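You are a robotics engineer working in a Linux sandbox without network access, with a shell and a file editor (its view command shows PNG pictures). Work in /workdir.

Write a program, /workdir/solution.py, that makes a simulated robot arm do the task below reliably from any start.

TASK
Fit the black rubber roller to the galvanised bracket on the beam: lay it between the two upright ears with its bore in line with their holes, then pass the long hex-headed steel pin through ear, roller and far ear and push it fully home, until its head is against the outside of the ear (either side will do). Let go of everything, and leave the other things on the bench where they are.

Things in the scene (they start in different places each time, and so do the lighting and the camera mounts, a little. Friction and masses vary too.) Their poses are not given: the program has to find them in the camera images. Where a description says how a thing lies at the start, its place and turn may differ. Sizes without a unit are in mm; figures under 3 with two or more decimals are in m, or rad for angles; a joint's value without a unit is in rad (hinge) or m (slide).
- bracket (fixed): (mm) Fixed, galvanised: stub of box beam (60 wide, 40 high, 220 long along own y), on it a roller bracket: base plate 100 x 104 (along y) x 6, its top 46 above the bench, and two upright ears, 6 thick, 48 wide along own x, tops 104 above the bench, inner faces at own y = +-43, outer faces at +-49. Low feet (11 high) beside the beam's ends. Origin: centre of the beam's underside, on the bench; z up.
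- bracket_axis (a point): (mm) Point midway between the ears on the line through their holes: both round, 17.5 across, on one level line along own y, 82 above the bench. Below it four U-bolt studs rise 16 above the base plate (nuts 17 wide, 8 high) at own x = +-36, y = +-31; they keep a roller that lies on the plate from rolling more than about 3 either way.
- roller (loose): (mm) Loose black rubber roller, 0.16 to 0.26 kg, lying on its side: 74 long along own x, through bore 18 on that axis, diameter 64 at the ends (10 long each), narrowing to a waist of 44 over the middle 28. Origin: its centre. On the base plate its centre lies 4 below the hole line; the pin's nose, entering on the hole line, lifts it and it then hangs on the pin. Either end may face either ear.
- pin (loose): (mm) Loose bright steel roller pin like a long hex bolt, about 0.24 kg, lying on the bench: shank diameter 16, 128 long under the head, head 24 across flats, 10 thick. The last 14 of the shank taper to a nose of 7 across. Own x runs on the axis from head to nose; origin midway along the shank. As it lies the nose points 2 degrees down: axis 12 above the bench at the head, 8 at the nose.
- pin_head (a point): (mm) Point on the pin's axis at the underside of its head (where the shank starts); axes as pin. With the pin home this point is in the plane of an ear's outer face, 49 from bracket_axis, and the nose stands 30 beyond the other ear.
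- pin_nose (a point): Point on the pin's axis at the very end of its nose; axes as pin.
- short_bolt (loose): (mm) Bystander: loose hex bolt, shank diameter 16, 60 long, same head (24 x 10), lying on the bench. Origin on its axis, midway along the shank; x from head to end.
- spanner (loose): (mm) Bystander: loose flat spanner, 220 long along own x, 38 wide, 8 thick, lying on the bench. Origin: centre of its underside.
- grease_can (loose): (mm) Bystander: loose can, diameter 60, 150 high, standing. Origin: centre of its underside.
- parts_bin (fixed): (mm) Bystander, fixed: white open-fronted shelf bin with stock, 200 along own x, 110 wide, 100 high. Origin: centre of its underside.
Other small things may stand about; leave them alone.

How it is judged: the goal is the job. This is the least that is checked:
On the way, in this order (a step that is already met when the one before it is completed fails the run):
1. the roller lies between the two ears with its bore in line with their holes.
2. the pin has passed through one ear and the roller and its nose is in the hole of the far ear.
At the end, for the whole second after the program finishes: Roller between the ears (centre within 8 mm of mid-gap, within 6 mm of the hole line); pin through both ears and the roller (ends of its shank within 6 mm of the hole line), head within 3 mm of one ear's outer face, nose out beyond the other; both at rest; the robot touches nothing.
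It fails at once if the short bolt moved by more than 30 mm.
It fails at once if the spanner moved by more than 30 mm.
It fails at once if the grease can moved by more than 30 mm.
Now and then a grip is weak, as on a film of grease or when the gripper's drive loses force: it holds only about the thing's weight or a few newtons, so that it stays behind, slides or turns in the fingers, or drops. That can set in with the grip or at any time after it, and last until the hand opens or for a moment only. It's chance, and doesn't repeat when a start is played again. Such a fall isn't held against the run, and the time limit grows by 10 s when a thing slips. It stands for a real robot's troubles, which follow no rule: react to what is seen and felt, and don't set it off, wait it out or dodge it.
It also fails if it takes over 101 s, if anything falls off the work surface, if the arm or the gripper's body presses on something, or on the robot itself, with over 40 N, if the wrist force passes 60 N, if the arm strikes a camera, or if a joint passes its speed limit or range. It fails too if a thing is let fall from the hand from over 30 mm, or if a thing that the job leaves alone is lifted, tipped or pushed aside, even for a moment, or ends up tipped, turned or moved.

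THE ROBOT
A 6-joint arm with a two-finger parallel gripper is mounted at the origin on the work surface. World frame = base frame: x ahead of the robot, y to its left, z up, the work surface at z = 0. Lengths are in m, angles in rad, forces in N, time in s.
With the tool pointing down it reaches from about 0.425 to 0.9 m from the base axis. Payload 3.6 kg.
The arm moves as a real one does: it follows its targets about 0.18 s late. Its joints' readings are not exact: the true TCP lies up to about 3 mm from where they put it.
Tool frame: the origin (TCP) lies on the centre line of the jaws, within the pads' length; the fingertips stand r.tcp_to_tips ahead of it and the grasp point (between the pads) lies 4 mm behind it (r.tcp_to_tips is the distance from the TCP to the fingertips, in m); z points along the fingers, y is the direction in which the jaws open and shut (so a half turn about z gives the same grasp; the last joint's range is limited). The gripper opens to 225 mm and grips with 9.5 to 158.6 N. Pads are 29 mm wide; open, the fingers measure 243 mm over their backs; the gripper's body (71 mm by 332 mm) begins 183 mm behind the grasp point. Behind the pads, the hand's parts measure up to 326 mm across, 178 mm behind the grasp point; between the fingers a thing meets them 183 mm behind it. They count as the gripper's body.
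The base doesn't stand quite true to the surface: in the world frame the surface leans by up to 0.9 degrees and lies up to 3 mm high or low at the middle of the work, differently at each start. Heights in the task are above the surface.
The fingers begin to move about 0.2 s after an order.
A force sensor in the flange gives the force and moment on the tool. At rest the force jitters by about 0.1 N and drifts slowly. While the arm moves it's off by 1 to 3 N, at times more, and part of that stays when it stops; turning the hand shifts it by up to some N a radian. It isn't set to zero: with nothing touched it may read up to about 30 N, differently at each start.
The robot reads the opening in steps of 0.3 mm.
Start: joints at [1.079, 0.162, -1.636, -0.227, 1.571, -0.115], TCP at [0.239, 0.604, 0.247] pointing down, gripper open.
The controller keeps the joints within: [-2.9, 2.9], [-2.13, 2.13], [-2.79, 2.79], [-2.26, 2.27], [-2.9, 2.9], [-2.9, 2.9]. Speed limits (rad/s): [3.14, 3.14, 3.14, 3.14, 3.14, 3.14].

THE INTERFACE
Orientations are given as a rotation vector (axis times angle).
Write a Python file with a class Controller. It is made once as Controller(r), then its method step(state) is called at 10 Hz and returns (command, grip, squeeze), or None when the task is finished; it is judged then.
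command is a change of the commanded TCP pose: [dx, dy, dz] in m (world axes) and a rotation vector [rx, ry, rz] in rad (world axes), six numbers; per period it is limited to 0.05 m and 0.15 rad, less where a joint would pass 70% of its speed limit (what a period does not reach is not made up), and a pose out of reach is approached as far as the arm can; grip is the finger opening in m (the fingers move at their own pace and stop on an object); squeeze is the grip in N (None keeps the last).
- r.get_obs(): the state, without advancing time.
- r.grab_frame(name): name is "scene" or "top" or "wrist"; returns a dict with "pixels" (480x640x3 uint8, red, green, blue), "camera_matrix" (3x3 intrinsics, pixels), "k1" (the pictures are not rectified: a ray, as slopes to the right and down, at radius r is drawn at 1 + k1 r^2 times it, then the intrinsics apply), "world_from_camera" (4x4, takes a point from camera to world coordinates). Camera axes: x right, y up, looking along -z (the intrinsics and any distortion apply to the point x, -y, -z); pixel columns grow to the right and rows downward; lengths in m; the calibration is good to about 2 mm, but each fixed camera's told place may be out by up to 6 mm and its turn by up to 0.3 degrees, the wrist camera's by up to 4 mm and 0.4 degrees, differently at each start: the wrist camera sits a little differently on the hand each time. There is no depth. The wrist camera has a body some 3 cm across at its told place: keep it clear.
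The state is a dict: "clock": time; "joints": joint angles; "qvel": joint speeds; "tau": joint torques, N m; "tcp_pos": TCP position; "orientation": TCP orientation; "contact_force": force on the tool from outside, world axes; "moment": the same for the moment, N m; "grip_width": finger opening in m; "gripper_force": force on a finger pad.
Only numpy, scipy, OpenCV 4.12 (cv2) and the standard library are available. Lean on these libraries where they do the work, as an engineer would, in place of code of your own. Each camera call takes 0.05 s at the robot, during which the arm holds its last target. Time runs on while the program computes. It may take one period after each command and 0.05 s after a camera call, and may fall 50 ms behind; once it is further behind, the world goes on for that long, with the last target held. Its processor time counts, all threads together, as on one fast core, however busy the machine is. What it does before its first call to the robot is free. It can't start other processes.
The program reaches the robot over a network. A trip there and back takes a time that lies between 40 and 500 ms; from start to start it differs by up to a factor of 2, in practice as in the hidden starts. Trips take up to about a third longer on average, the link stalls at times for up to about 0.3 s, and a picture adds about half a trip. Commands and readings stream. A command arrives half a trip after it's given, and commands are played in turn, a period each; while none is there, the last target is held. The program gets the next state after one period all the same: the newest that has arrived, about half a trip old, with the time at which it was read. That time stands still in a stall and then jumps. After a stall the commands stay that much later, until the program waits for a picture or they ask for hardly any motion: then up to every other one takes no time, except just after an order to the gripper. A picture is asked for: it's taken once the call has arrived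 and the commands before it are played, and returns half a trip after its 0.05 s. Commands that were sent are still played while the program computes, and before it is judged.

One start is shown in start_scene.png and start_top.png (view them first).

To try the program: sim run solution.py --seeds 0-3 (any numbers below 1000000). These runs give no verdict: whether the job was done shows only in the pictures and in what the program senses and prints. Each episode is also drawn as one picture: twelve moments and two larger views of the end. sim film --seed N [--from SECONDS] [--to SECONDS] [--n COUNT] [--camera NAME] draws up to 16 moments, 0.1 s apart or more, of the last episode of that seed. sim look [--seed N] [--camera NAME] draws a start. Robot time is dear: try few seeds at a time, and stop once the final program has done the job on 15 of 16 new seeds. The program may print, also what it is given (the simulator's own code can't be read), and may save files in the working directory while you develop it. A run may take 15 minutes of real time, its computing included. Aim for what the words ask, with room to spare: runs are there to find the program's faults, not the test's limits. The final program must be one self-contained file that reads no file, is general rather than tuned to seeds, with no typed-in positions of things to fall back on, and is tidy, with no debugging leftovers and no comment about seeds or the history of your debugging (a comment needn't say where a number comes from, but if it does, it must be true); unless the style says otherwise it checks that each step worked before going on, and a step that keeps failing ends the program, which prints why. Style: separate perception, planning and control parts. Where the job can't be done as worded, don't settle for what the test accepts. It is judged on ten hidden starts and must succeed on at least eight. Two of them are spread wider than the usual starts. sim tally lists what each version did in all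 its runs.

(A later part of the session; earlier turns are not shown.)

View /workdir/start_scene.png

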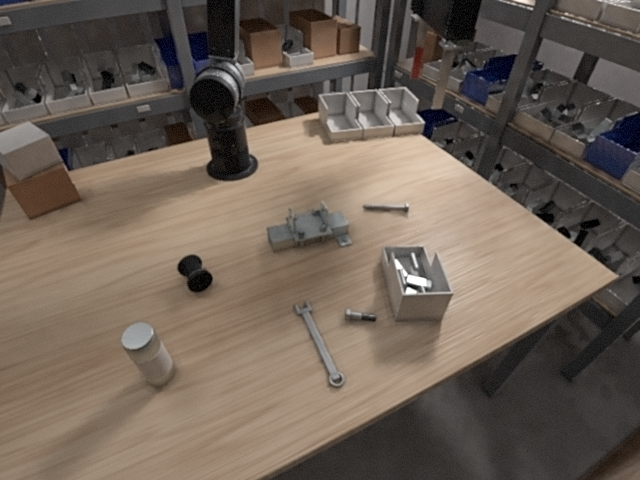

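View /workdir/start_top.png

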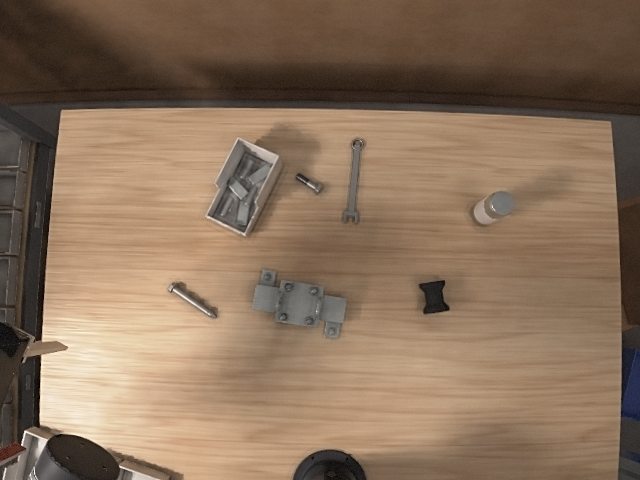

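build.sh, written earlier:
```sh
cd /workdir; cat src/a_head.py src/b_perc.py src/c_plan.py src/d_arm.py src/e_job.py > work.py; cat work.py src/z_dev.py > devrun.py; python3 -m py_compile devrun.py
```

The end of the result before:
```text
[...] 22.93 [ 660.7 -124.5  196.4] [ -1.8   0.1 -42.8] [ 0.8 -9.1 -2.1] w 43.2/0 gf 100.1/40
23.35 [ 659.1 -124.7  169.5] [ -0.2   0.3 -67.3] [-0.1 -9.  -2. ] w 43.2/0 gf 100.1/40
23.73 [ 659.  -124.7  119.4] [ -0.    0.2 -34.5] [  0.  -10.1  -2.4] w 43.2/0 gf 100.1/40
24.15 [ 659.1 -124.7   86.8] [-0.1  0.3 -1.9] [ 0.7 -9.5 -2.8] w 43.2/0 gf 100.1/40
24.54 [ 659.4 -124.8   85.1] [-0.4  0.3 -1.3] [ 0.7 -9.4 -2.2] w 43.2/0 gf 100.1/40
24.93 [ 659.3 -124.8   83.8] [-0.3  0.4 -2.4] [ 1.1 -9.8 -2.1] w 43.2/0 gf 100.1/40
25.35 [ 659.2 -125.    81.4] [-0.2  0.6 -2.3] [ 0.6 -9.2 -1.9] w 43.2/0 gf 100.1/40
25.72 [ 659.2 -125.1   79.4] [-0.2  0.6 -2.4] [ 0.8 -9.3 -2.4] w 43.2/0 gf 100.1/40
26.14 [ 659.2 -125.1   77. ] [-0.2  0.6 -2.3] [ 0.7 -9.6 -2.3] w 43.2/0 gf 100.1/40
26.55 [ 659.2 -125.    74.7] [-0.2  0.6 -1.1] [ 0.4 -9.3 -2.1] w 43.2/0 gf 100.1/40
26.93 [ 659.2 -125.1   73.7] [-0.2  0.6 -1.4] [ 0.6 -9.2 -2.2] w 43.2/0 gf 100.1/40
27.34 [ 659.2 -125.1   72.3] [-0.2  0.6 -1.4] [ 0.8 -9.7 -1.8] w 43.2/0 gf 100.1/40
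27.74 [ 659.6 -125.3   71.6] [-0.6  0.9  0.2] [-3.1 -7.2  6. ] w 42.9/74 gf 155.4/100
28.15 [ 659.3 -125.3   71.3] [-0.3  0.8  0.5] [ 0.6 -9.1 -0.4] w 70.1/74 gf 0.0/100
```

```bash
cd /workdir; python3 - <<'E'
s=open('src/c_plan.py').read()
s=s.replace("CARRY_HEIGHT = 0.175","CARRY_HEIGHT = 0.19").replace("ROLLER_CARRY_HEIGHT = 0.195","ROLLER_CARRY_HEIGHT = 0.205")
s=s.replace("SWING_ACCELERATION = 1.5\n","SWING_RAMP = 0.55  # seconds to reach full speed in a swing\n")
a=s.index("    duration = max(1.5 * distance / speed, np.sqrt(6 * distance / SWING"); b=s.index("def roller_grasp")
s=s[:a]+'''    return [hand_down((r * np.cos(azimuth), r * np.sin(azimuth), z), heading) @ pose(rotvec=lean)
            for r, azimuth, z, heading, *lean in (a + t * d for t in cruise(max(distance / speed, twist / SPIN)))]


'''+s[b:]
s=s.replace('''def path_in''','''def cruise(full_speed_time):
    """The same for a long path, most of which is covered at full speed."""
    ramp = min(SWING_RAMP, np.sqrt(full_speed_time * SWING_RAMP))
    steps = max(2, int(np.ceil((max(full_speed_time, ramp) + ramp) / PERIOD)))
    t = np.arange(steps) + 0.5
    covered = np.cumsum(np.minimum(np.minimum(t, steps - t), ramp / PERIOD + 0.01))
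    return covered / covered[-1]


def path_in''')
s=s.replace("def choose_side(bracket, pin, clutter):","def choose_side(bracket, grasp, pin, clutter):").replace("of two such, the one nearer the pin.","of two such, the one handier from the grasp.")
a=s.index("        hand = pin_at(hole, STANDOFF) @ shift"); b=s.index("    choose_side.dbg = {}")
s=s[:a]+'''        hand = pin_at(hole, STANDOFF) @ inverse(pin) @ grasp
        radii = [np.hypot(*T[:2, 3]) for T in (hand, hole)]
        out_of_reach = max(0, REACH[0] - min(radii), max(radii) - REACH[1])
        twist = max(0, abs(wrist_angle(hand)) - WRIST_RANGE, abs(wrist_angle(hand @ turn(z=np.pi))) - WRIST_RANGE)
        choose_side.dbg[side] = round(float(clutter.solid(transform(hole, room)) @ weight), 1), out_of_reach, twist
        return (clutter.solid(transform(hole, room)) @ weight + 1000 * out_of_reach + 500 * twist
                + 2 * np.linalg.norm(hand[:2, 3] - grasp[:2, 3]) + 0.15 * abs(wrist_angle(hand) - wrist_angle(grasp)))
'''+s[b:]
open('src/c_plan.py','w').write(s)

s=open('src/e_job.py').read()
s=s.replace("PIN_OPENING = 42 * MM","PIN_OPENING = 34 * MM\nPIN_RELEASE = 44 * MM").replace("opening > 35 * MM","opening > 30 * MM")
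s=s.replace('''        self.side = choose_side(self.places["bracket"], self.places["pin"], self.clutter)''','''        pin = self.places["pin"]
        self.side = choose_side(self.places["bracket"], self.pin_grasp(pin), pin, self.clutter)''')
a=s.index("    def fit_pin("); b=s.index("    def remeasure_bracket")
s=s[:a]+'''    def fit_pin(self, attempt):
        if self.arm.held_width is not None:
            yield from self.lay_pin_back()
        elif attempt:
            yield from self.find_again(PIN_PART)
        yield from self.pick_pin()
        yield from self.bring_pin()
        yield from self.gauge_nose()
        yield from self.enter()
        yield from self.drive_pin_home()

    def lay_pin_back(self):
        """Put a pin that has turned in the fingers down where it came from."""
        arm = self.arm
        if np.linalg.norm(arm.target[:3, 3] - self.pin_source[:3, 3]) > 40 * MM:
            path = laying_path(self.pin_source, self.places["pin"][:3, 0] * (1, 1, 0))
            yield from arm.rise(HANGING_PIN_HEIGHT)
            yield from arm.swing(at_height(path[0], HANGING_PIN_HEIGHT))
            yield from arm.move(path[0])
            yield from arm.follow(path)
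        else:
            yield from arm.move(moved(self.pin_source, 2 * MM * UP), 0.06)
        yield from arm.settle()
        yield from arm.open(PIN_RELEASE)

    def pin_grasp(self, pin):
        return pin_grasp(pin, self.robot.tcp_to_tips)

    def hand_for(self, pin):
        return pin @ inverse(self.pin_in_hand)

    @property
    def watched_end(self):
        """Where along the held pin the end lies that points to the camera's side of the hand."""
        return NOSE_X if self.pin_in_hand[0, 0] > 0 else TAIL_X

    def check_held_pin(self):
        """Make sure that the pin has not slid or turned in the fingers by more than the gauging can mend."""
        view = yield from self.look()
        offset = pin_end_offset(view, self.arm.measured @ self.pin_in_hand, self.watched_end, 8 * MM, 15 * MM)
        self.dbg_end = offset
        if offset is None or not -3.5 * MM < offset < 4.5 * MM:
            raise StepFailed("the pin has shifted in the fingers")

    def pick_pin(self):
        arm = self.arm
        view = yield from self.locate(PIN_PART, self.pin_grasp, PIN_OPENING, 38 * MM)
        pin = self.places["pin"]
        self.dbg_tail = offset = pin_end_offset(view, pin, TAIL_X, 4 * MM, 8 * MM)
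        if offset is not None:
            pin = pin @ shift(x=-offset)
        self.pin_source = turned_like(self.pin_grasp(pin), arm.target)
        yield from arm.move(self.pin_source, 0.08)
        yield from arm.settle()
        self.pin_in_hand = inverse(self.pin_source) @ pin
        yield from arm.grip(SHANK_DIAMETER - 3 * MM, SHANK_DIAMETER + 2 * MM, PIN_SQUEEZE)
        yield from arm.move(moved(self.pin_source, 30 * MM * UP), 0.1)
        yield from self.check_held_pin()

    def bring_pin(self):
        arm = self.arm
        yield from arm.rise(CARRY_HEIGHT)
        if self.watched_end == TAIL_X:
            yield from arm.swing(at_height(self.hand_for(pin_at(self.hole, HOME)), CARRY_HEIGHT))
            yield from self.remeasure_bracket()
        spot = inspection_spot(self.hole, self.watched_end, self.clutter)
        yield from arm.swing(at_height(self.hand_for(spot), CARRY_HEIGHT))
        yield from self.check_held_pin()

'''+s[b:]
a=s.index("        yield from arm.move(moved(self.hand_for(touching)"); b=s.index("        threshold = 1.8")
s=s[:a]+'''        hover = moved(self.hand_for(touching), 4.5 * MM * UP)
        free = arm.resting_force
        yield from arm.move(at_height(hover, CARRY_HEIGHT))
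        yield from arm.move(hover, 0.2)
        yield from arm.settle()
        for _ in range(3):
            if (arm.resting_force - free)[2] < 2.5:
                break
            yield from arm.move(moved(arm.target, 7 * MM * UP), 0.05)
            yield from arm.settle()
        if self.watched_end == NOSE_X:
            yield from self.remeasure_bracket()
'''+s[b:]
s=s.replace("arm.feel(-UP, 11 * MM, lambda gone: 4","arm.feel(-UP, arm.target[2, 3] - hover[2, 3] + 11 * MM, lambda gone: 4")
s=s.replace('''        hand = self.hole @ shift(x=x, z=z) @ turn(x=np.pi)
        return hand if hand[:3, 0] @ self.arm.target[:3, 0] > 0 else hand @ turn(z=np.pi)''','''        return turned_like(self.hole @ shift(x=x, z=z) @ turn(x=np.pi), self.arm.target)''')
a=s.index("    def upright_hand")
s=s[:a]+s[a:].replace("PIN_OPENING","PIN_RELEASE")
s=s.replace('''        if self.watched_end == NOSE_X:
            yield from self.remeasure_bracket()
        threshold''','''        if self.watched_end == NOSE_X:
            yield from self.remeasure_bracket()
        threshold''')
s=s.replace('''        yield from arm.move(self.hand_for(pin_at(self.hole @''','''        yield from arm.move(self.hand_for(pin_at(self.hole @''')
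open('src/e_job.py','w').write(s)
s=open('src/c_plan.py').read()
s=s.replace("ROLLER_CARRY_HEIGHT = 0.205\n","ROLLER_CARRY_HEIGHT = 0.205\nHANGING_PIN_HEIGHT = 0.28\n")
s=s.replace("def ease(",'''def turned_like(hand, other):
    """Of the two hand poses that give the same grasp, the one that faces the way another does."""
    return hand if hand[:3, 0] @ other[:3, 0] > 0 else hand @ turn(z=np.pi)


def ease(''')
s=s.replace("(1 - np.r_[0, ease(2.5)])","(1 - 0.98 * np.r_[0, ease(2.5)])")
open('src/c_plan.py','w').write(s)
s=open('src/z_dev.py').read()
s=s.replace("recover_pin'","lay_pin_back'")
open('src/z_dev.py','w').write(s)
E
cat > mkinj.py <<'E'
import sys
# fault injection: stage, delay after the stage starts, duration, opening, squeeze
base=open('devrun.py').read()
open(sys.argv[1],'w').write(base+'''
FAULTS=%s
_st2=Controller.step; _started={}
def _inj(self,state):
    out=_st2(self,state)
    if out is None: return None
    c,g,q=out
    for k,(stage,delay,dur,op,sq) in enumerate(FAULTS):
        t=[m[1] for m in LOG['marks'] if m[0]==stage]
        if t and delay<=state['clock']-t[0]<delay+dur and g==0: g=op; q=sq or q
    return c,g,q
Controller.step=_inj
'''%sys.argv[2])
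E
sh build.sh; python3 mkinj.py inj1.py "[('lay_roller',0.7,0.6,0.08,100),('advance_pin',5.5,8,0.0185,None)]";  python3 mkinj.py inj2.py "[('bring_pin',1.9,0.4,0.03,None)]"; sim run inj1.py --seeds 11-12 | grep -v "dbg_[lr]";  sim run inj2.py --seeds 13-14 | grep -v "dbg_[lr]"
```

```text
seed 11: stopped at 36.99 s: the force at the wrist passed 60 N (36.99 s, 1.53 s of it while the program computed)
  peaks (forces smoothed over 0.04 s; joint_speed as a share of its limit): {'wrist_N': 62.97, 'joint_speed': 0.43}
  printed:
    side 1 {1: (0.0, 0, 0), -1: (28.3, 0, 0)} {'bracket': [613.27, -67.83, 0.0, 0.0, 0.0, 161.18], 'roller': [361.66, 383.28, 32.0, 0.0, 0.0, 15.31], 'spanner': [825.62, -149.36, 0.0, 0.0, 0.0, 15.68], 'pin': [448.44, -339.07, 10.0, 0.0, 1.9, -14.09]}
    measure_bracket 0.0-6.8 peak 4N 
    pick_roller 6.8-16.8 peak 5N 
        dbg_touch [-0.41, 0.33, -0.75, -0.05, -0.02, -0.03]
    lay_roller 16.8-24.7 peak 17N 
        dbg_seat [[-2.88, 2.79, 0.0, 0.0, 0.0, 0.05], 0.8254]
        dbg_tail 0.0005
        dbg_end None
    pick_pin 26.5-36.2 peak 7N Attempt 1 to fit the pin failed at 36.2 s: the pin has shifted in the fingers.
    lay_pin_back 36.2-36.9 peak 3N Attempt 2 to fit the pin failed at 36.9 s: the part fell from the fingers.
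    find_again 36.9-36.9 peak 17N 
seed 12: stopped at 101.01 s: out of time (101.01 s, 1.48 s of it while the program computed)
  peaks (forces smoothed over 0.04 s; joint_speed as a share of its limit): {'wrist_N': 30.95, 'joint_speed': 0.52}
  printed:
    side -1 {1: (0.0, np.float64(0.011897888667100065), 0), -1: (0.0, 0, 0)} {'bracket': [448.12, 81.53, 0.0, 0.0, 0.0, 166.87], 'roller': [583.14, -393.26, 32.0, 0.0, 0.0, 85.33], 'spanner': [826.89, -168.78, 0.0, 0.0, 0.0, 171.06], 'pin': [521.97, 302.37, 10.0, 0.0, 1.9, 34.52]}
    measure_bracket 0.0-6.8 peak 4N 
    pick_roller 6.8-17.3 peak 7N 
        dbg_touch [0.31, 0.04, -0.53, -0.01, -0.04, -0.03]
    lay_roller 17.3-25.8 peak 34N 
        dbg_seat [[0.72, -2.91, 0.0, 0.0, 0.0, -0.4], 0.9531]
        dbg_tail 0.0028
        dbg_end 0.0028
    pick_pin 27.8-37.1 peak 5N 
        dbg_end 0.0013
    bring_pin 37.1-42.0 peak 3N 
        dbg_bracket [[-2.2, 0.38, -0.0, 0.0, 0.0, -0.02], 0.9833]
        dbg_nose 0.0004
    gauge_nose 42.0-47.5 peak 3N 
    advance_pin 48.1-59.3 peak 5N 0.0961
    The pin is further out than the hand put it.
    push_head 59.3-67.7 peak 11N 0.0894
    The pin stopped 39 mm short of home.
    advance_pin 72.5-75.8 peak 19N 0.0845
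    regrip_pin 67.7-75.8 peak 24N 0.0845
    push_head 75.8-87.1 peak 20N 0.0913
    The pin stopped 37 mm short of home.
    advance_pin 91.7-94.4 peak 12N 0.0854
    regrip_pin 87.1-94.4 peak 21N 0.0854
    data/r_447_76.pkl
    push_head 94.4-100.9 peak 13N drive_pin_home 59.3-100.9 peak 16N 
seed 11 drawn, picture: /workdir/pics/film_25_11.png
seed 12 drawn, picture: /workdir/pics/film_25_12.png
2 run
seed 13: ran (80.99 s, 1.87 s of it while the program computed)
  peaks (forces smoothed over 0.04 s; joint_speed as a share of its limit): {'wrist_N': 16.99, 'joint_speed': 0.59}
  printed:
    side -1 {1: (0.0, 0, 0), -1: (0.0, 0, 0)} {'bracket': [520.27, 2.59, 0.0, 0.0, 0.0, 170.47], 'roller': [583.67, -312.06, 32.0, 0.0, 0.0, 116.21], 'spanner': [766.63, -97.25, 0.0, 0.0, 0.0, 151.71], 'pin': [476.44, 264.39, 10.0, 0.0, 1.9, -150.56]}
    measure_bracket 0.0-6.3 peak 4N 
    pick_roller 6.3-16.6 peak 8N 
        dbg_touch [0.21, 0.16, 0.18, -0.01, -0.02, -0.04]
    lay_roller 16.6-25.2 peak 17N 
        dbg_seat [[0.69, -2.64, 0.0, 0.0, 0.0, -0.15], 0.8906]
        dbg_tail 0.0005
        dbg_end -0.0007
    pick_pin 27.2-35.8 peak 5N 
    bring_pin 35.8-38.6 peak 6N Attempt 1 to fit the pin failed at 38.6 s: the part fell from the fingers.
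    find_again 38.6-41.2 peak 2N 
        dbg_tail 0.0005
        dbg_end -0.0002
    pick_pin 41.2-49.5 peak 5N 
        dbg_bracket [[-0.34, 0.36, 0.0, 0.0, 0.0, 0.05], 1.0]
        dbg_end 0.0
    bring_pin 49.5-55.1 peak 6N 
        dbg_nose -0.0013
    gauge_nose 55.1-59.1 peak 3N 
    advance_pin 59.7-70.1 peak 6N 0.0963
    push_head 70.1-76.9 peak 7N 0.1281
    drive_pin_home 70.1-76.9 peak 7N 
        dbg_seat [[5.2, 0.7, -0.0, -0.0, 0.0, 0.26], 0.7069]
    Done: the pin is home through both ears and the roller.
    data/r_513_1.pkl
seed 14: ran (85.45 s, 2.03 s of it while the program computed)
  peaks (forces smoothed over 0.04 s; joint_speed as a share of its limit): {'wrist_N': 19.52, 'joint_speed': 0.46}
  printed:
    side -1 {1: (0.0, 0, 0), -1: (0.7, 0, 0)} {'bracket': [630.85, -64.25, 0.0, 0.0, 0.0, 14.5], 'roller': [456.72, 379.12, 32.0, 0.0, 0.0, 105.01], 'spanner': [827.47, -46.15, 0.0, 0.0, 0.0, 157.96], 'pin': [561.02, -233.28, 10.0, 0.0, 1.9, 99.77]}
    measure_bracket 0.0-6.7 peak 5N 
    pick_roller 6.7-17.5 peak 6N 
        dbg_touch [0.18, -0.13, -0.04, 0.01, 0.02, 0.0]
    lay_roller 17.5-26.4 peak 18N 
        dbg_seat [[-0.77, -1.63, 0.0, -0.0, 0.0, 0.2], 0.7812]
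        dbg_tail 0.0015
        dbg_end -0.0002
    pick_pin 28.2-38.9 peak 4N 
    bring_pin 38.9-41.9 peak 4N Attempt 1 to fit the pin failed at 41.9 s: the part fell from the fingers.
    find_again 41.9-44.4 peak 4N 
        dbg_tail 0.0005
        dbg_end 0.0013
    pick_pin 44.4-52.5 peak 6N 
        dbg_end 0.001
    bring_pin 52.5-55.3 peak 3N 
        dbg_bracket [[-2.35, 0.6, -0.0, -0.0, 0.0, 0.12], 0.9868]
        dbg_nose -0.0
    gauge_nose 55.3-60.7 peak 3N 
    advance_pin 61.3-73.2 peak 4N 0.096
    push_head 73.2-81.0 peak 9N 0.1277
    drive_pin_home 73.2-81.0 peak 9N 
        dbg_seat [[-0.74, -0.66, 0.0, 0.0, 0.0, 4.4], 0.6212]
    Done: the pin is home through both ears and the roller.
    data/r_629_70.pkl
seed 13 drawn, picture: /workdir/pics/film_27_13.png
seed 14 drawn, picture: /workdir/pics/film_27_14.png
2 run
```

```bash
cd /workdir; python3 vs.py data/r_447_76.pkl 62 77 h | awk 'NR%2==0'; sim film --seed 11 --from 34.4 --to 37 --n 12 --camera wrist
```

```text
62.10 [-61.1   0.1  -8. ] [-0.1 -0.1  0. ] [0.2 0.2 0.4] w 18.3/0 gf 0.0/70
62.31 [-61.2   0.   -8. ] [-0. -0.  0.] [ 0.8 -1.3 -2.8] w 10.0/44 gf 65.7/100
62.51 [-61.3   0.   -8. ] [ 0. -0. -0.] [-0.3 -1.5 -4.8] w 9.4/44 gf 93.3/100
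62.69 [-61.3  -0.   -8. ] [0. 0. 0.] [ 0.4 -1.8 -3.6] w 9.1/44 gf 54.1/100
62.91 [-61.3  -0.   -8. ] [ 0.1  0.  -0. ] [-0.3  0.  -0.8] w 33.5/44 gf 0.0/100
63.10 [-61.3   0.   -8. ] [-7.7 -0.  -0. ] [ 0.1 -0.1 -0. ] w 43.8/44 gf 0.0/100
63.29 [-61.4  -0.1  -8. ] [-22.    0.1  -0. ] [ 0.7 -0.7  1.1] w 44.0/44 gf 0.0/100
63.51 [-68.    0.4  -7.7] [-23.2  -0.4  -0.3] [0.7 0.5 0.4] w 44.0/44 gf 0.0/100
63.70 [-80.6   1.3  -7.1] [-10.6  -1.3  -0.9] [-0.8 -1.5 -0.2] w 44.0/44 gf 0.0/100
63.91 [-90.    1.   -7.2] [-1.3 -1.  -0.8] [-0.9  0.3 -0.4] w 44.0/44 gf 0.0/100
64.11 [-91.3   0.3  -7.7] [ 0.1 -0.3 -0.3] [-0.1  0.1 -0.2] w 44.0/44 gf 0.0/100
64.31 [-91.3   0.1  -7.9] [ 0.1 -0.1 -0.1] [ 0.1  0.  -0.2] w 44.0/0 gf 0.0/70
64.50 [-91.3   0.   -7.9] [ 0.1 -0.  -0.1] [-0.1  0.4 -0.2] w 44.0/0 gf 0.0/70
64.69 [-91.3  -0.   -8. ] [ 0.1  0.  -0. ] [0.3 0.  0.5] w 34.6/0 gf 0.0/70
64.92 [-91.3  -0.   -8. ] [ 0.1  0.  -0. ] [0.2 0.3 0.1] w 5.0/0 gf 0.0/70
65.11 [-91.3   0.   -8. ] [ 1.7 -0.  -0. ] [-0.3  0.2 -0.3] w 0.6/0 gf 0.0/70
65.29 [-91.3  -0.   -8. ] [ 4.9  0.  -0. ] [-0.1  0.4 -0.1] w 0.6/0 gf 0.0/70
65.51 [-91.3  -0.   -8. ] [ 6.5  0.  -0. ] [-0.2  0.2 -0.2] w 0.6/0 gf 0.0/70
65.71 [-89.7   1.1  -8. ] [ 6.4 -1.1  0. ] [-1.6  1.8 -0. ] w 0.6/0 gf 0.0/70
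65.89 [-86.3   0.2  -8.5] [ 6.1 -0.2  0.5] [-0.4 -0.3 -0. ] w 0.6/0 gf 0.0/70
66.11 [-83.5  -0.2  -8.4] [6.4 0.2 0.4] [-0.9  0.1 -0.4] w 0.6/0 gf 0.1/70
66.30 [-80.4  -0.5  -8.4] [6.4 0.5 0.4] [-2.8 -0.1  0.1] w 0.6/0 gf 0.5/70
66.51 [-77.3  -0.4  -8.3] [6.4 0.4 0.3] [-2.7 -0.5  0.3] w 0.6/0 gf 0.8/70
66.71 [-74.5  -0.   -8. ] [ 6.4  0.  -0. ] [-4.2 -0.2  0.9] w 0.6/0 gf 1.3/70
66.91 [-71.6   0.1  -7.9] [ 6.4 -0.1 -0.1] [-5.  -0.5  2. ] w 0.6/0 gf 1.8/70
67.11 [-68.8   0.3  -7.7] [ 6.4 -0.3 -0.3] [-6.8 -0.1  2.4] w 0.6/0 gf 2.4/70
67.30 [-66.3   0.4  -7.5] [ 3.8 -0.4 -0.5] [-8.3 -0.4  3. ] w 0.6/0 gf 3.0/70
67.51 [-63.8   0.6  -7.3] [ 3.1 -0.6 -0.7] [-9.9  0.2  3.8] w 0.6/0 gf 3.7/70
67.69 [-63.1   0.7  -7.2] [-1.5 -0.7 -0.8] [-12.3  -0.6   3.9] w 0.6/0 gf 3.9/70
67.90 [-62.    0.7  -7.1] [-4.  -0.7 -0.9] [-12.9  -0.    3.3] w 0.6/44 gf 4.2/100
68.10 [-61.8   0.6  -7.1] [-4.3 -0.6 -0.9] [-9.8  0.3  4.1] w 0.6/44 gf 3.9/100
68.31 [-62.6  -0.   -7.1] [-3.4  0.  -0.9] [-3.1 -0.4  4.5] w 1.4/44 gf 2.5/100
68.50 [-63.   -0.8  -7.8] [-3.   0.8 -0.2] [-0.2  0.3 -0.4] w 23.8/44 gf 0.0/100
68.70 [-64.9   0.   -7.8] [ 1.3 -0.  -0.2] [-0.5  0.  -0.4] w 43.2/44 gf 0.0/100
68.78 [-65.4   0.2  -7.8] [16.7 -0.2 -0.2] [ 0.1 -0.2 -0.4] w 43.8/44 gf 0.0/100
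69.11 [-65.9   0.5  -7.7] [35.1 -0.5 -0.3] [-2.2 -1.3 -0. ] w 44.0/44 gf 0.0/100
69.31 [-56.2   1.8  -7.8] [34.2 -1.8 -0.2] [-0.5 -0.5 -0.5] w 44.0/44 gf 0.0/100
69.51 [-37.6   0.1  -8.4] [15.5 -0.1  0.4] [-1.3 -0.8  0.4] w 44.0/44 gf 0.0/100
69.71 [-24.7  -0.6  -8.6] [2.6 0.6 0.6] [ 0.4  0.3 -0.6] w 44.0/44 gf 0.0/100
69.90 [-21.7  -0.9  -8.7] [-0.4  0.9  0.7] [-0.6  0.  -0.2] w 44.0/44 gf 0.0/100
70.11 [-21.7  -0.2  -8.2] [-0.4  0.2  0.2] [-0.7 -0.5 -0.1] w 44.0/44 gf 0.0/100
70.28 [-21.7  -0.   -8.1] [-0.3  0.   0.1] [-0.8 -0.2 -0.3] w 44.0/0 gf 0.0/70
70.49 [-21.7   0.1  -8.1] [-0.3 -0.1  0.1] [-0.7 -0.2 -0.4] w 44.0/0 gf 0.0/70
70.60 [-21.8   0.1  -8. ] [-0.3 -0.1  0. ] [-0.7 -0.4 -0.5] w 44.0/0 gf 0.0/70
70.91 [-21.9  -0.2  -8.2] [-0.1  0.2  0.2] [-1.9 -6.7  4.9] w 15.0/0 gf 69.9/70
71.10 [-21.9  -0.3  -8.2] [-2.2  0.3  0.2] [-2.6 -6.2  5. ] w 15.0/0 gf 69.9/70
71.29 [-21.9  -0.2  -8.2] [-5.5  0.2  0.2] [-2.4 -6.2  5. ] w 15.0/0 gf 69.9/70
71.51 [-21.9  -0.2  -8.2] [-6.1  0.2  0.2] [-1.6 -5.7  4.9] w 15.0/0 gf 69.9/70
71.71 [-23.3  -1.1  -8.2] [-4.6  1.1 -0. ] [ 4.2  4.4 -7.2] w 15.0/0 gf 70.0/70
71.91 [-23.7  -1.3  -8.4] [-4.2  1.3 -0.3] [ 6.6  5.4 -7.6] w 15.0/0 gf 70.0/70
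72.10 [-24.4  -1.   -8.5] [-3.4  1.  -0.5] [  7.    1.4 -12. ] w 15.0/0 gf 70.0/70
72.31 [-24.4  -1.   -8.8] [-3.3  1.  -0.4] [  7.2   1.4 -12. ] w 15.0/0 gf 70.0/70
72.50 [-24.3  -1.   -9.1] [-3.4  1.  -0.1] [  7.5   1.4 -11.7] w 15.0/0 gf 70.0/70
72.71 [-24.3  -0.9  -9.3] [-3.4  0.9  0.1] [  7.1   1.5 -11.7] w 15.0/0 gf 70.0/70
72.90 [-24.3  -0.9  -9.4] [-3.4  0.9  0.2] [  7.3   1.6 -11.5] w 15.0/0 gf 70.0/70
73.10 [-24.2  -0.9  -9.4] [-3.5  0.9  0.2] [  7.3   1.2 -11.5] w 15.0/0 gf 70.0/70
73.31 [-24.2  -0.9  -9.4] [-3.5  0.9  0.2] [  7.2   1.5 -11.5] w 15.0/0 gf 70.0/70
73.51 [-24.2  -0.9  -9.4] [-3.5  0.9  0.2] [  7.5   1.5 -11.4] w 15.0/0 gf 70.0/70
73.71 [-24.2  -0.9  -9.4] [-0.2  0.9  0.2] [  7.3   1.6 -11.3] w 15.0/0 gf 70.0/70
73.89 [-24.2  -0.9  -9.4] [2.9 0.9 0.2] [  7.3   1.6 -11.6] w 15.0/0 gf 70.0/70
74.11 [-24.2  -0.9  -9.4] [2.9 0.9 0.2] [  1.9  -0.2 -12.5] w 15.0/0 gf 70.0/70
74.28 [-23.6  -0.6  -9.5] [2.3 0.4 0.4] [-6.3 -4.  -5.7] w 15.0/0 gf 70.0/70
74.51 [-23.5  -0.5  -9.6] [2.2 0.  0.5] [-7.6 -6.7 -3.4] w 15.0/0 gf 70.0/70
74.70 [-23.5  -0.5  -9.6] [ 2.2 -0.2  0.7] [-7.6 -6.  -3.1] w 15.0/0 gf 70.0/70
74.91 [-23.5  -0.6  -9.6] [ 2.3 -0.4  0.9] [-8.3 -4.9 -2.7] w 15.0/0 gf 69.9/70
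75.11 [-23.4  -0.7  -9.4] [ 2.1 -0.4  0.7] [-6.4 -0.8 -8.8] w 15.0/0 gf 69.9/70
75.29 [-23.3  -0.8  -9.3] [ 2.  -0.3  0.6] [ -5.1   1.1 -11.3] w 15.0/0 gf 70.0/70
75.50 [-23.2  -0.9  -9.1] [ 1.9 -0.1  0.4] [ -4.2   4.2 -14.1] w 15.0/0 gf 70.0/70
75.71 [-23.2  -1.   -9.1] [ 1.9 -0.1  0.4] [ -4.3   4.4 -14.3] w 15.0/0 gf 70.0/70
75.90 [-23.2  -0.9  -9.1] [-3.5 -0.1  0.4] [ -4.4   4.3 -14.6] w 15.0/44 gf 70.0/100
76.10 [-23.2  -1.   -9.1] [-3.5  0.   0.5] [ -4.5   5.8 -12.7] w 14.7/44 gf 100.0/100
76.22 [-23.3  -1.2  -9.1] [-3.3  0.2  0.4] [ 0.  -1.  -1.4] w 17.7/44 gf 0.0/100
76.51 [-25.9  -0.4  -7.4] [-3.3 -0.6 -1.3] [-0.3  0.5 -0.3] w 43.5/44 gf 0.0/100
76.72 [-26.5  -0.7  -8. ] [-18.4   0.1  -0.4] [-0.4  0.2 -0.6] w 44.0/44 gf 0.0/100
76.91 [-27.1  -0.9  -8.6] [-36.7   0.7   0.4] [ 0.3 -0.3 -0.1] w 44.0/44 gf 0.0/100
picture: /workdir/pics/part_0_11.png
```

View /workdir/pics/part_0_11.png

```bash
cd /workdir; sim film --seed 12 --from 54 --to 76 --n 12 --camera wrist; python3 vs.py data/r_447_76.pkl 83 88 h | awk 'NR%2==0'
```

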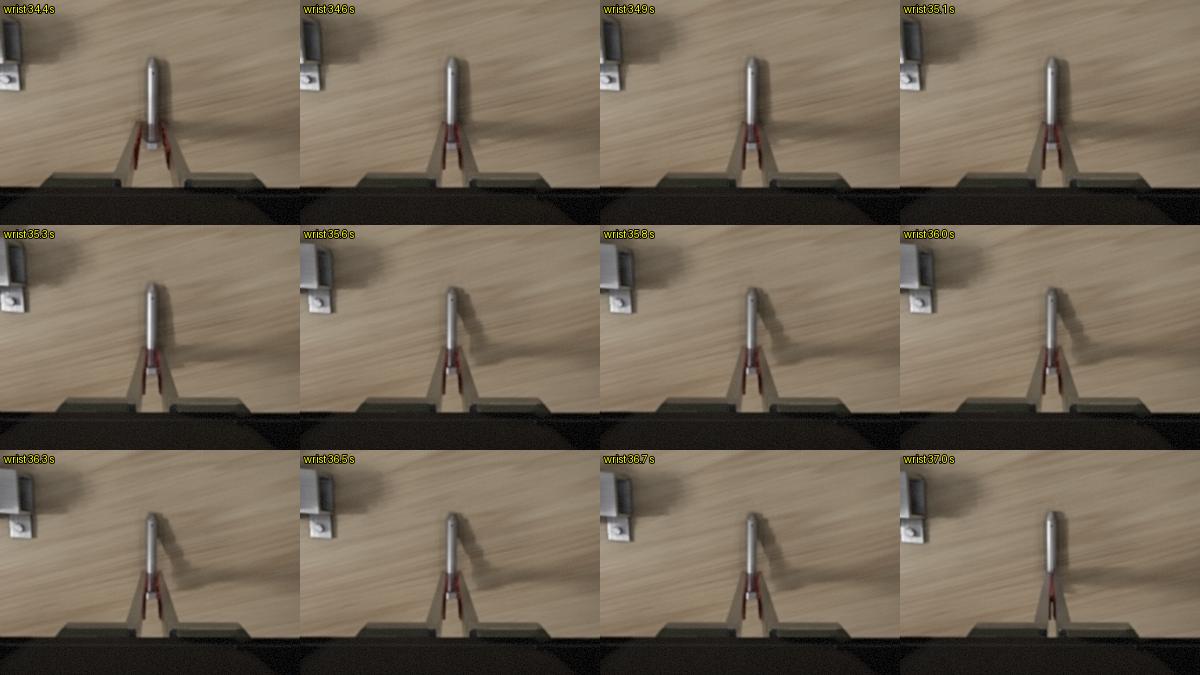

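```text
picture: /workdir/pics/part_1_12.png
83.21 [-61.8   1.   -6.9] [ 3.6 -1.  -1.1] [-0.1  0.1  0.2] w 0.6/0 gf 4.0/70
83.41 [-61.8   1.   -6.9] [ 3.6 -1.  -1.1] [-0.3  0.3 -0.1] w 0.6/0 gf 3.9/70
83.58 [-61.8   0.9  -6.9] [ 3.6 -0.9 -1.1] [-0.5  0.1  0.2] w 0.6/0 gf 4.0/70
83.81 [-61.7   0.9  -6.9] [ 3.6 -0.9 -1.1] [-0.2  0.2  0.2] w 0.6/0 gf 4.0/70
84.00 [-61.6   0.9  -6.9] [ 3.6 -0.9 -1.1] [-0.4  0.2  0.1] w 0.6/0 gf 4.0/70
84.21 [-61.6   0.9  -6.9] [ 3.6 -0.9 -1.1] [ 0.  -0.2  0. ] w 0.6/0 gf 4.0/70
84.40 [-61.6   0.9  -6.9] [ 3.6 -0.9 -1.1] [-0.4  0.1  0.2] w 0.6/0 gf 4.1/70
84.60 [-61.5   1.   -6.9] [ 3.6 -1.  -1.1] [0.6 0.1 0.8] w 0.6/0 gf 4.1/70
84.82 [-61.5   0.9  -6.9] [ 3.6 -0.9 -1.1] [0.2 0.1 0.4] w 0.6/0 gf 4.1/70
85.01 [-61.4   0.9  -6.9] [ 3.6 -0.9 -1.1] [-0.1  0.1  0.7] w 0.6/0 gf 4.2/70
85.21 [-61.4   0.9  -6.9] [ 3.6 -0.9 -1.1] [-0.2  0.2  0.3] w 0.6/0 gf 4.2/70
85.38 [-61.4   0.9  -6.9] [ 3.6 -0.9 -1.1] [-0.6 -0.1  0.4] w 0.6/0 gf 4.2/70
85.60 [-61.3   1.1  -6.8] [ 3.6 -1.1 -1.2] [ 0.9 -0.1  0.4] w 0.6/0 gf 3.9/70
85.81 [-61.3   1.1  -6.8] [ 3.6 -1.1 -1.2] [0.7 0.1 0.5] w 0.6/0 gf 4.0/70
86.01 [-61.3   1.1  -6.8] [ 3.6 -1.1 -1.2] [0.4 0.  0.7] w 0.6/0 gf 4.0/70
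86.21 [-61.3   1.2  -6.7] [ 3.6 -1.2 -1.3] [0.3 0.1 0.6] w 0.6/0 gf 4.0/70
86.41 [-61.2   1.1  -6.8] [ 3.6 -1.1 -1.2] [0.  0.1 0.5] w 0.6/0 gf 4.1/70
86.61 [-61.3   1.1  -6.8] [ 3.6 -1.1 -1.2] [ 0.1 -0.   0.4] w 0.6/0 gf 4.1/70
86.81 [-61.2   1.2  -6.8] [ 3.6 -1.2 -1.2] [-0.   0.2  0.7] w 0.6/0 gf 4.1/70
87.01 [-61.2   1.1  -6.8] [ 3.6 -1.1 -1.2] [-0.1 -0.1  0.6] w 0.6/0 gf 4.1/70
87.20 [-61.2   1.1  -6.8] [-3.  -1.1 -1.2] [-0.1  0.1  0.5] w 0.6/0 gf 4.1/70
87.41 [-61.3   1.1  -6.8] [-3.  -1.1 -1.2] [-0.  -0.   0.5] w 0.6/44 gf 4.1/100
87.61 [-62.5   0.2  -6.8] [-1.7 -0.2 -1.2] [10.6  0.1  1.8] w 0.6/44 gf 2.7/100
87.81 [-62.7  -0.   -6.9] [-1.5  0.  -1.1] [10.5  1.5 -0.5] w 13.0/44 gf 1.5/100
```

View /workdir/pics/part_1_12.png

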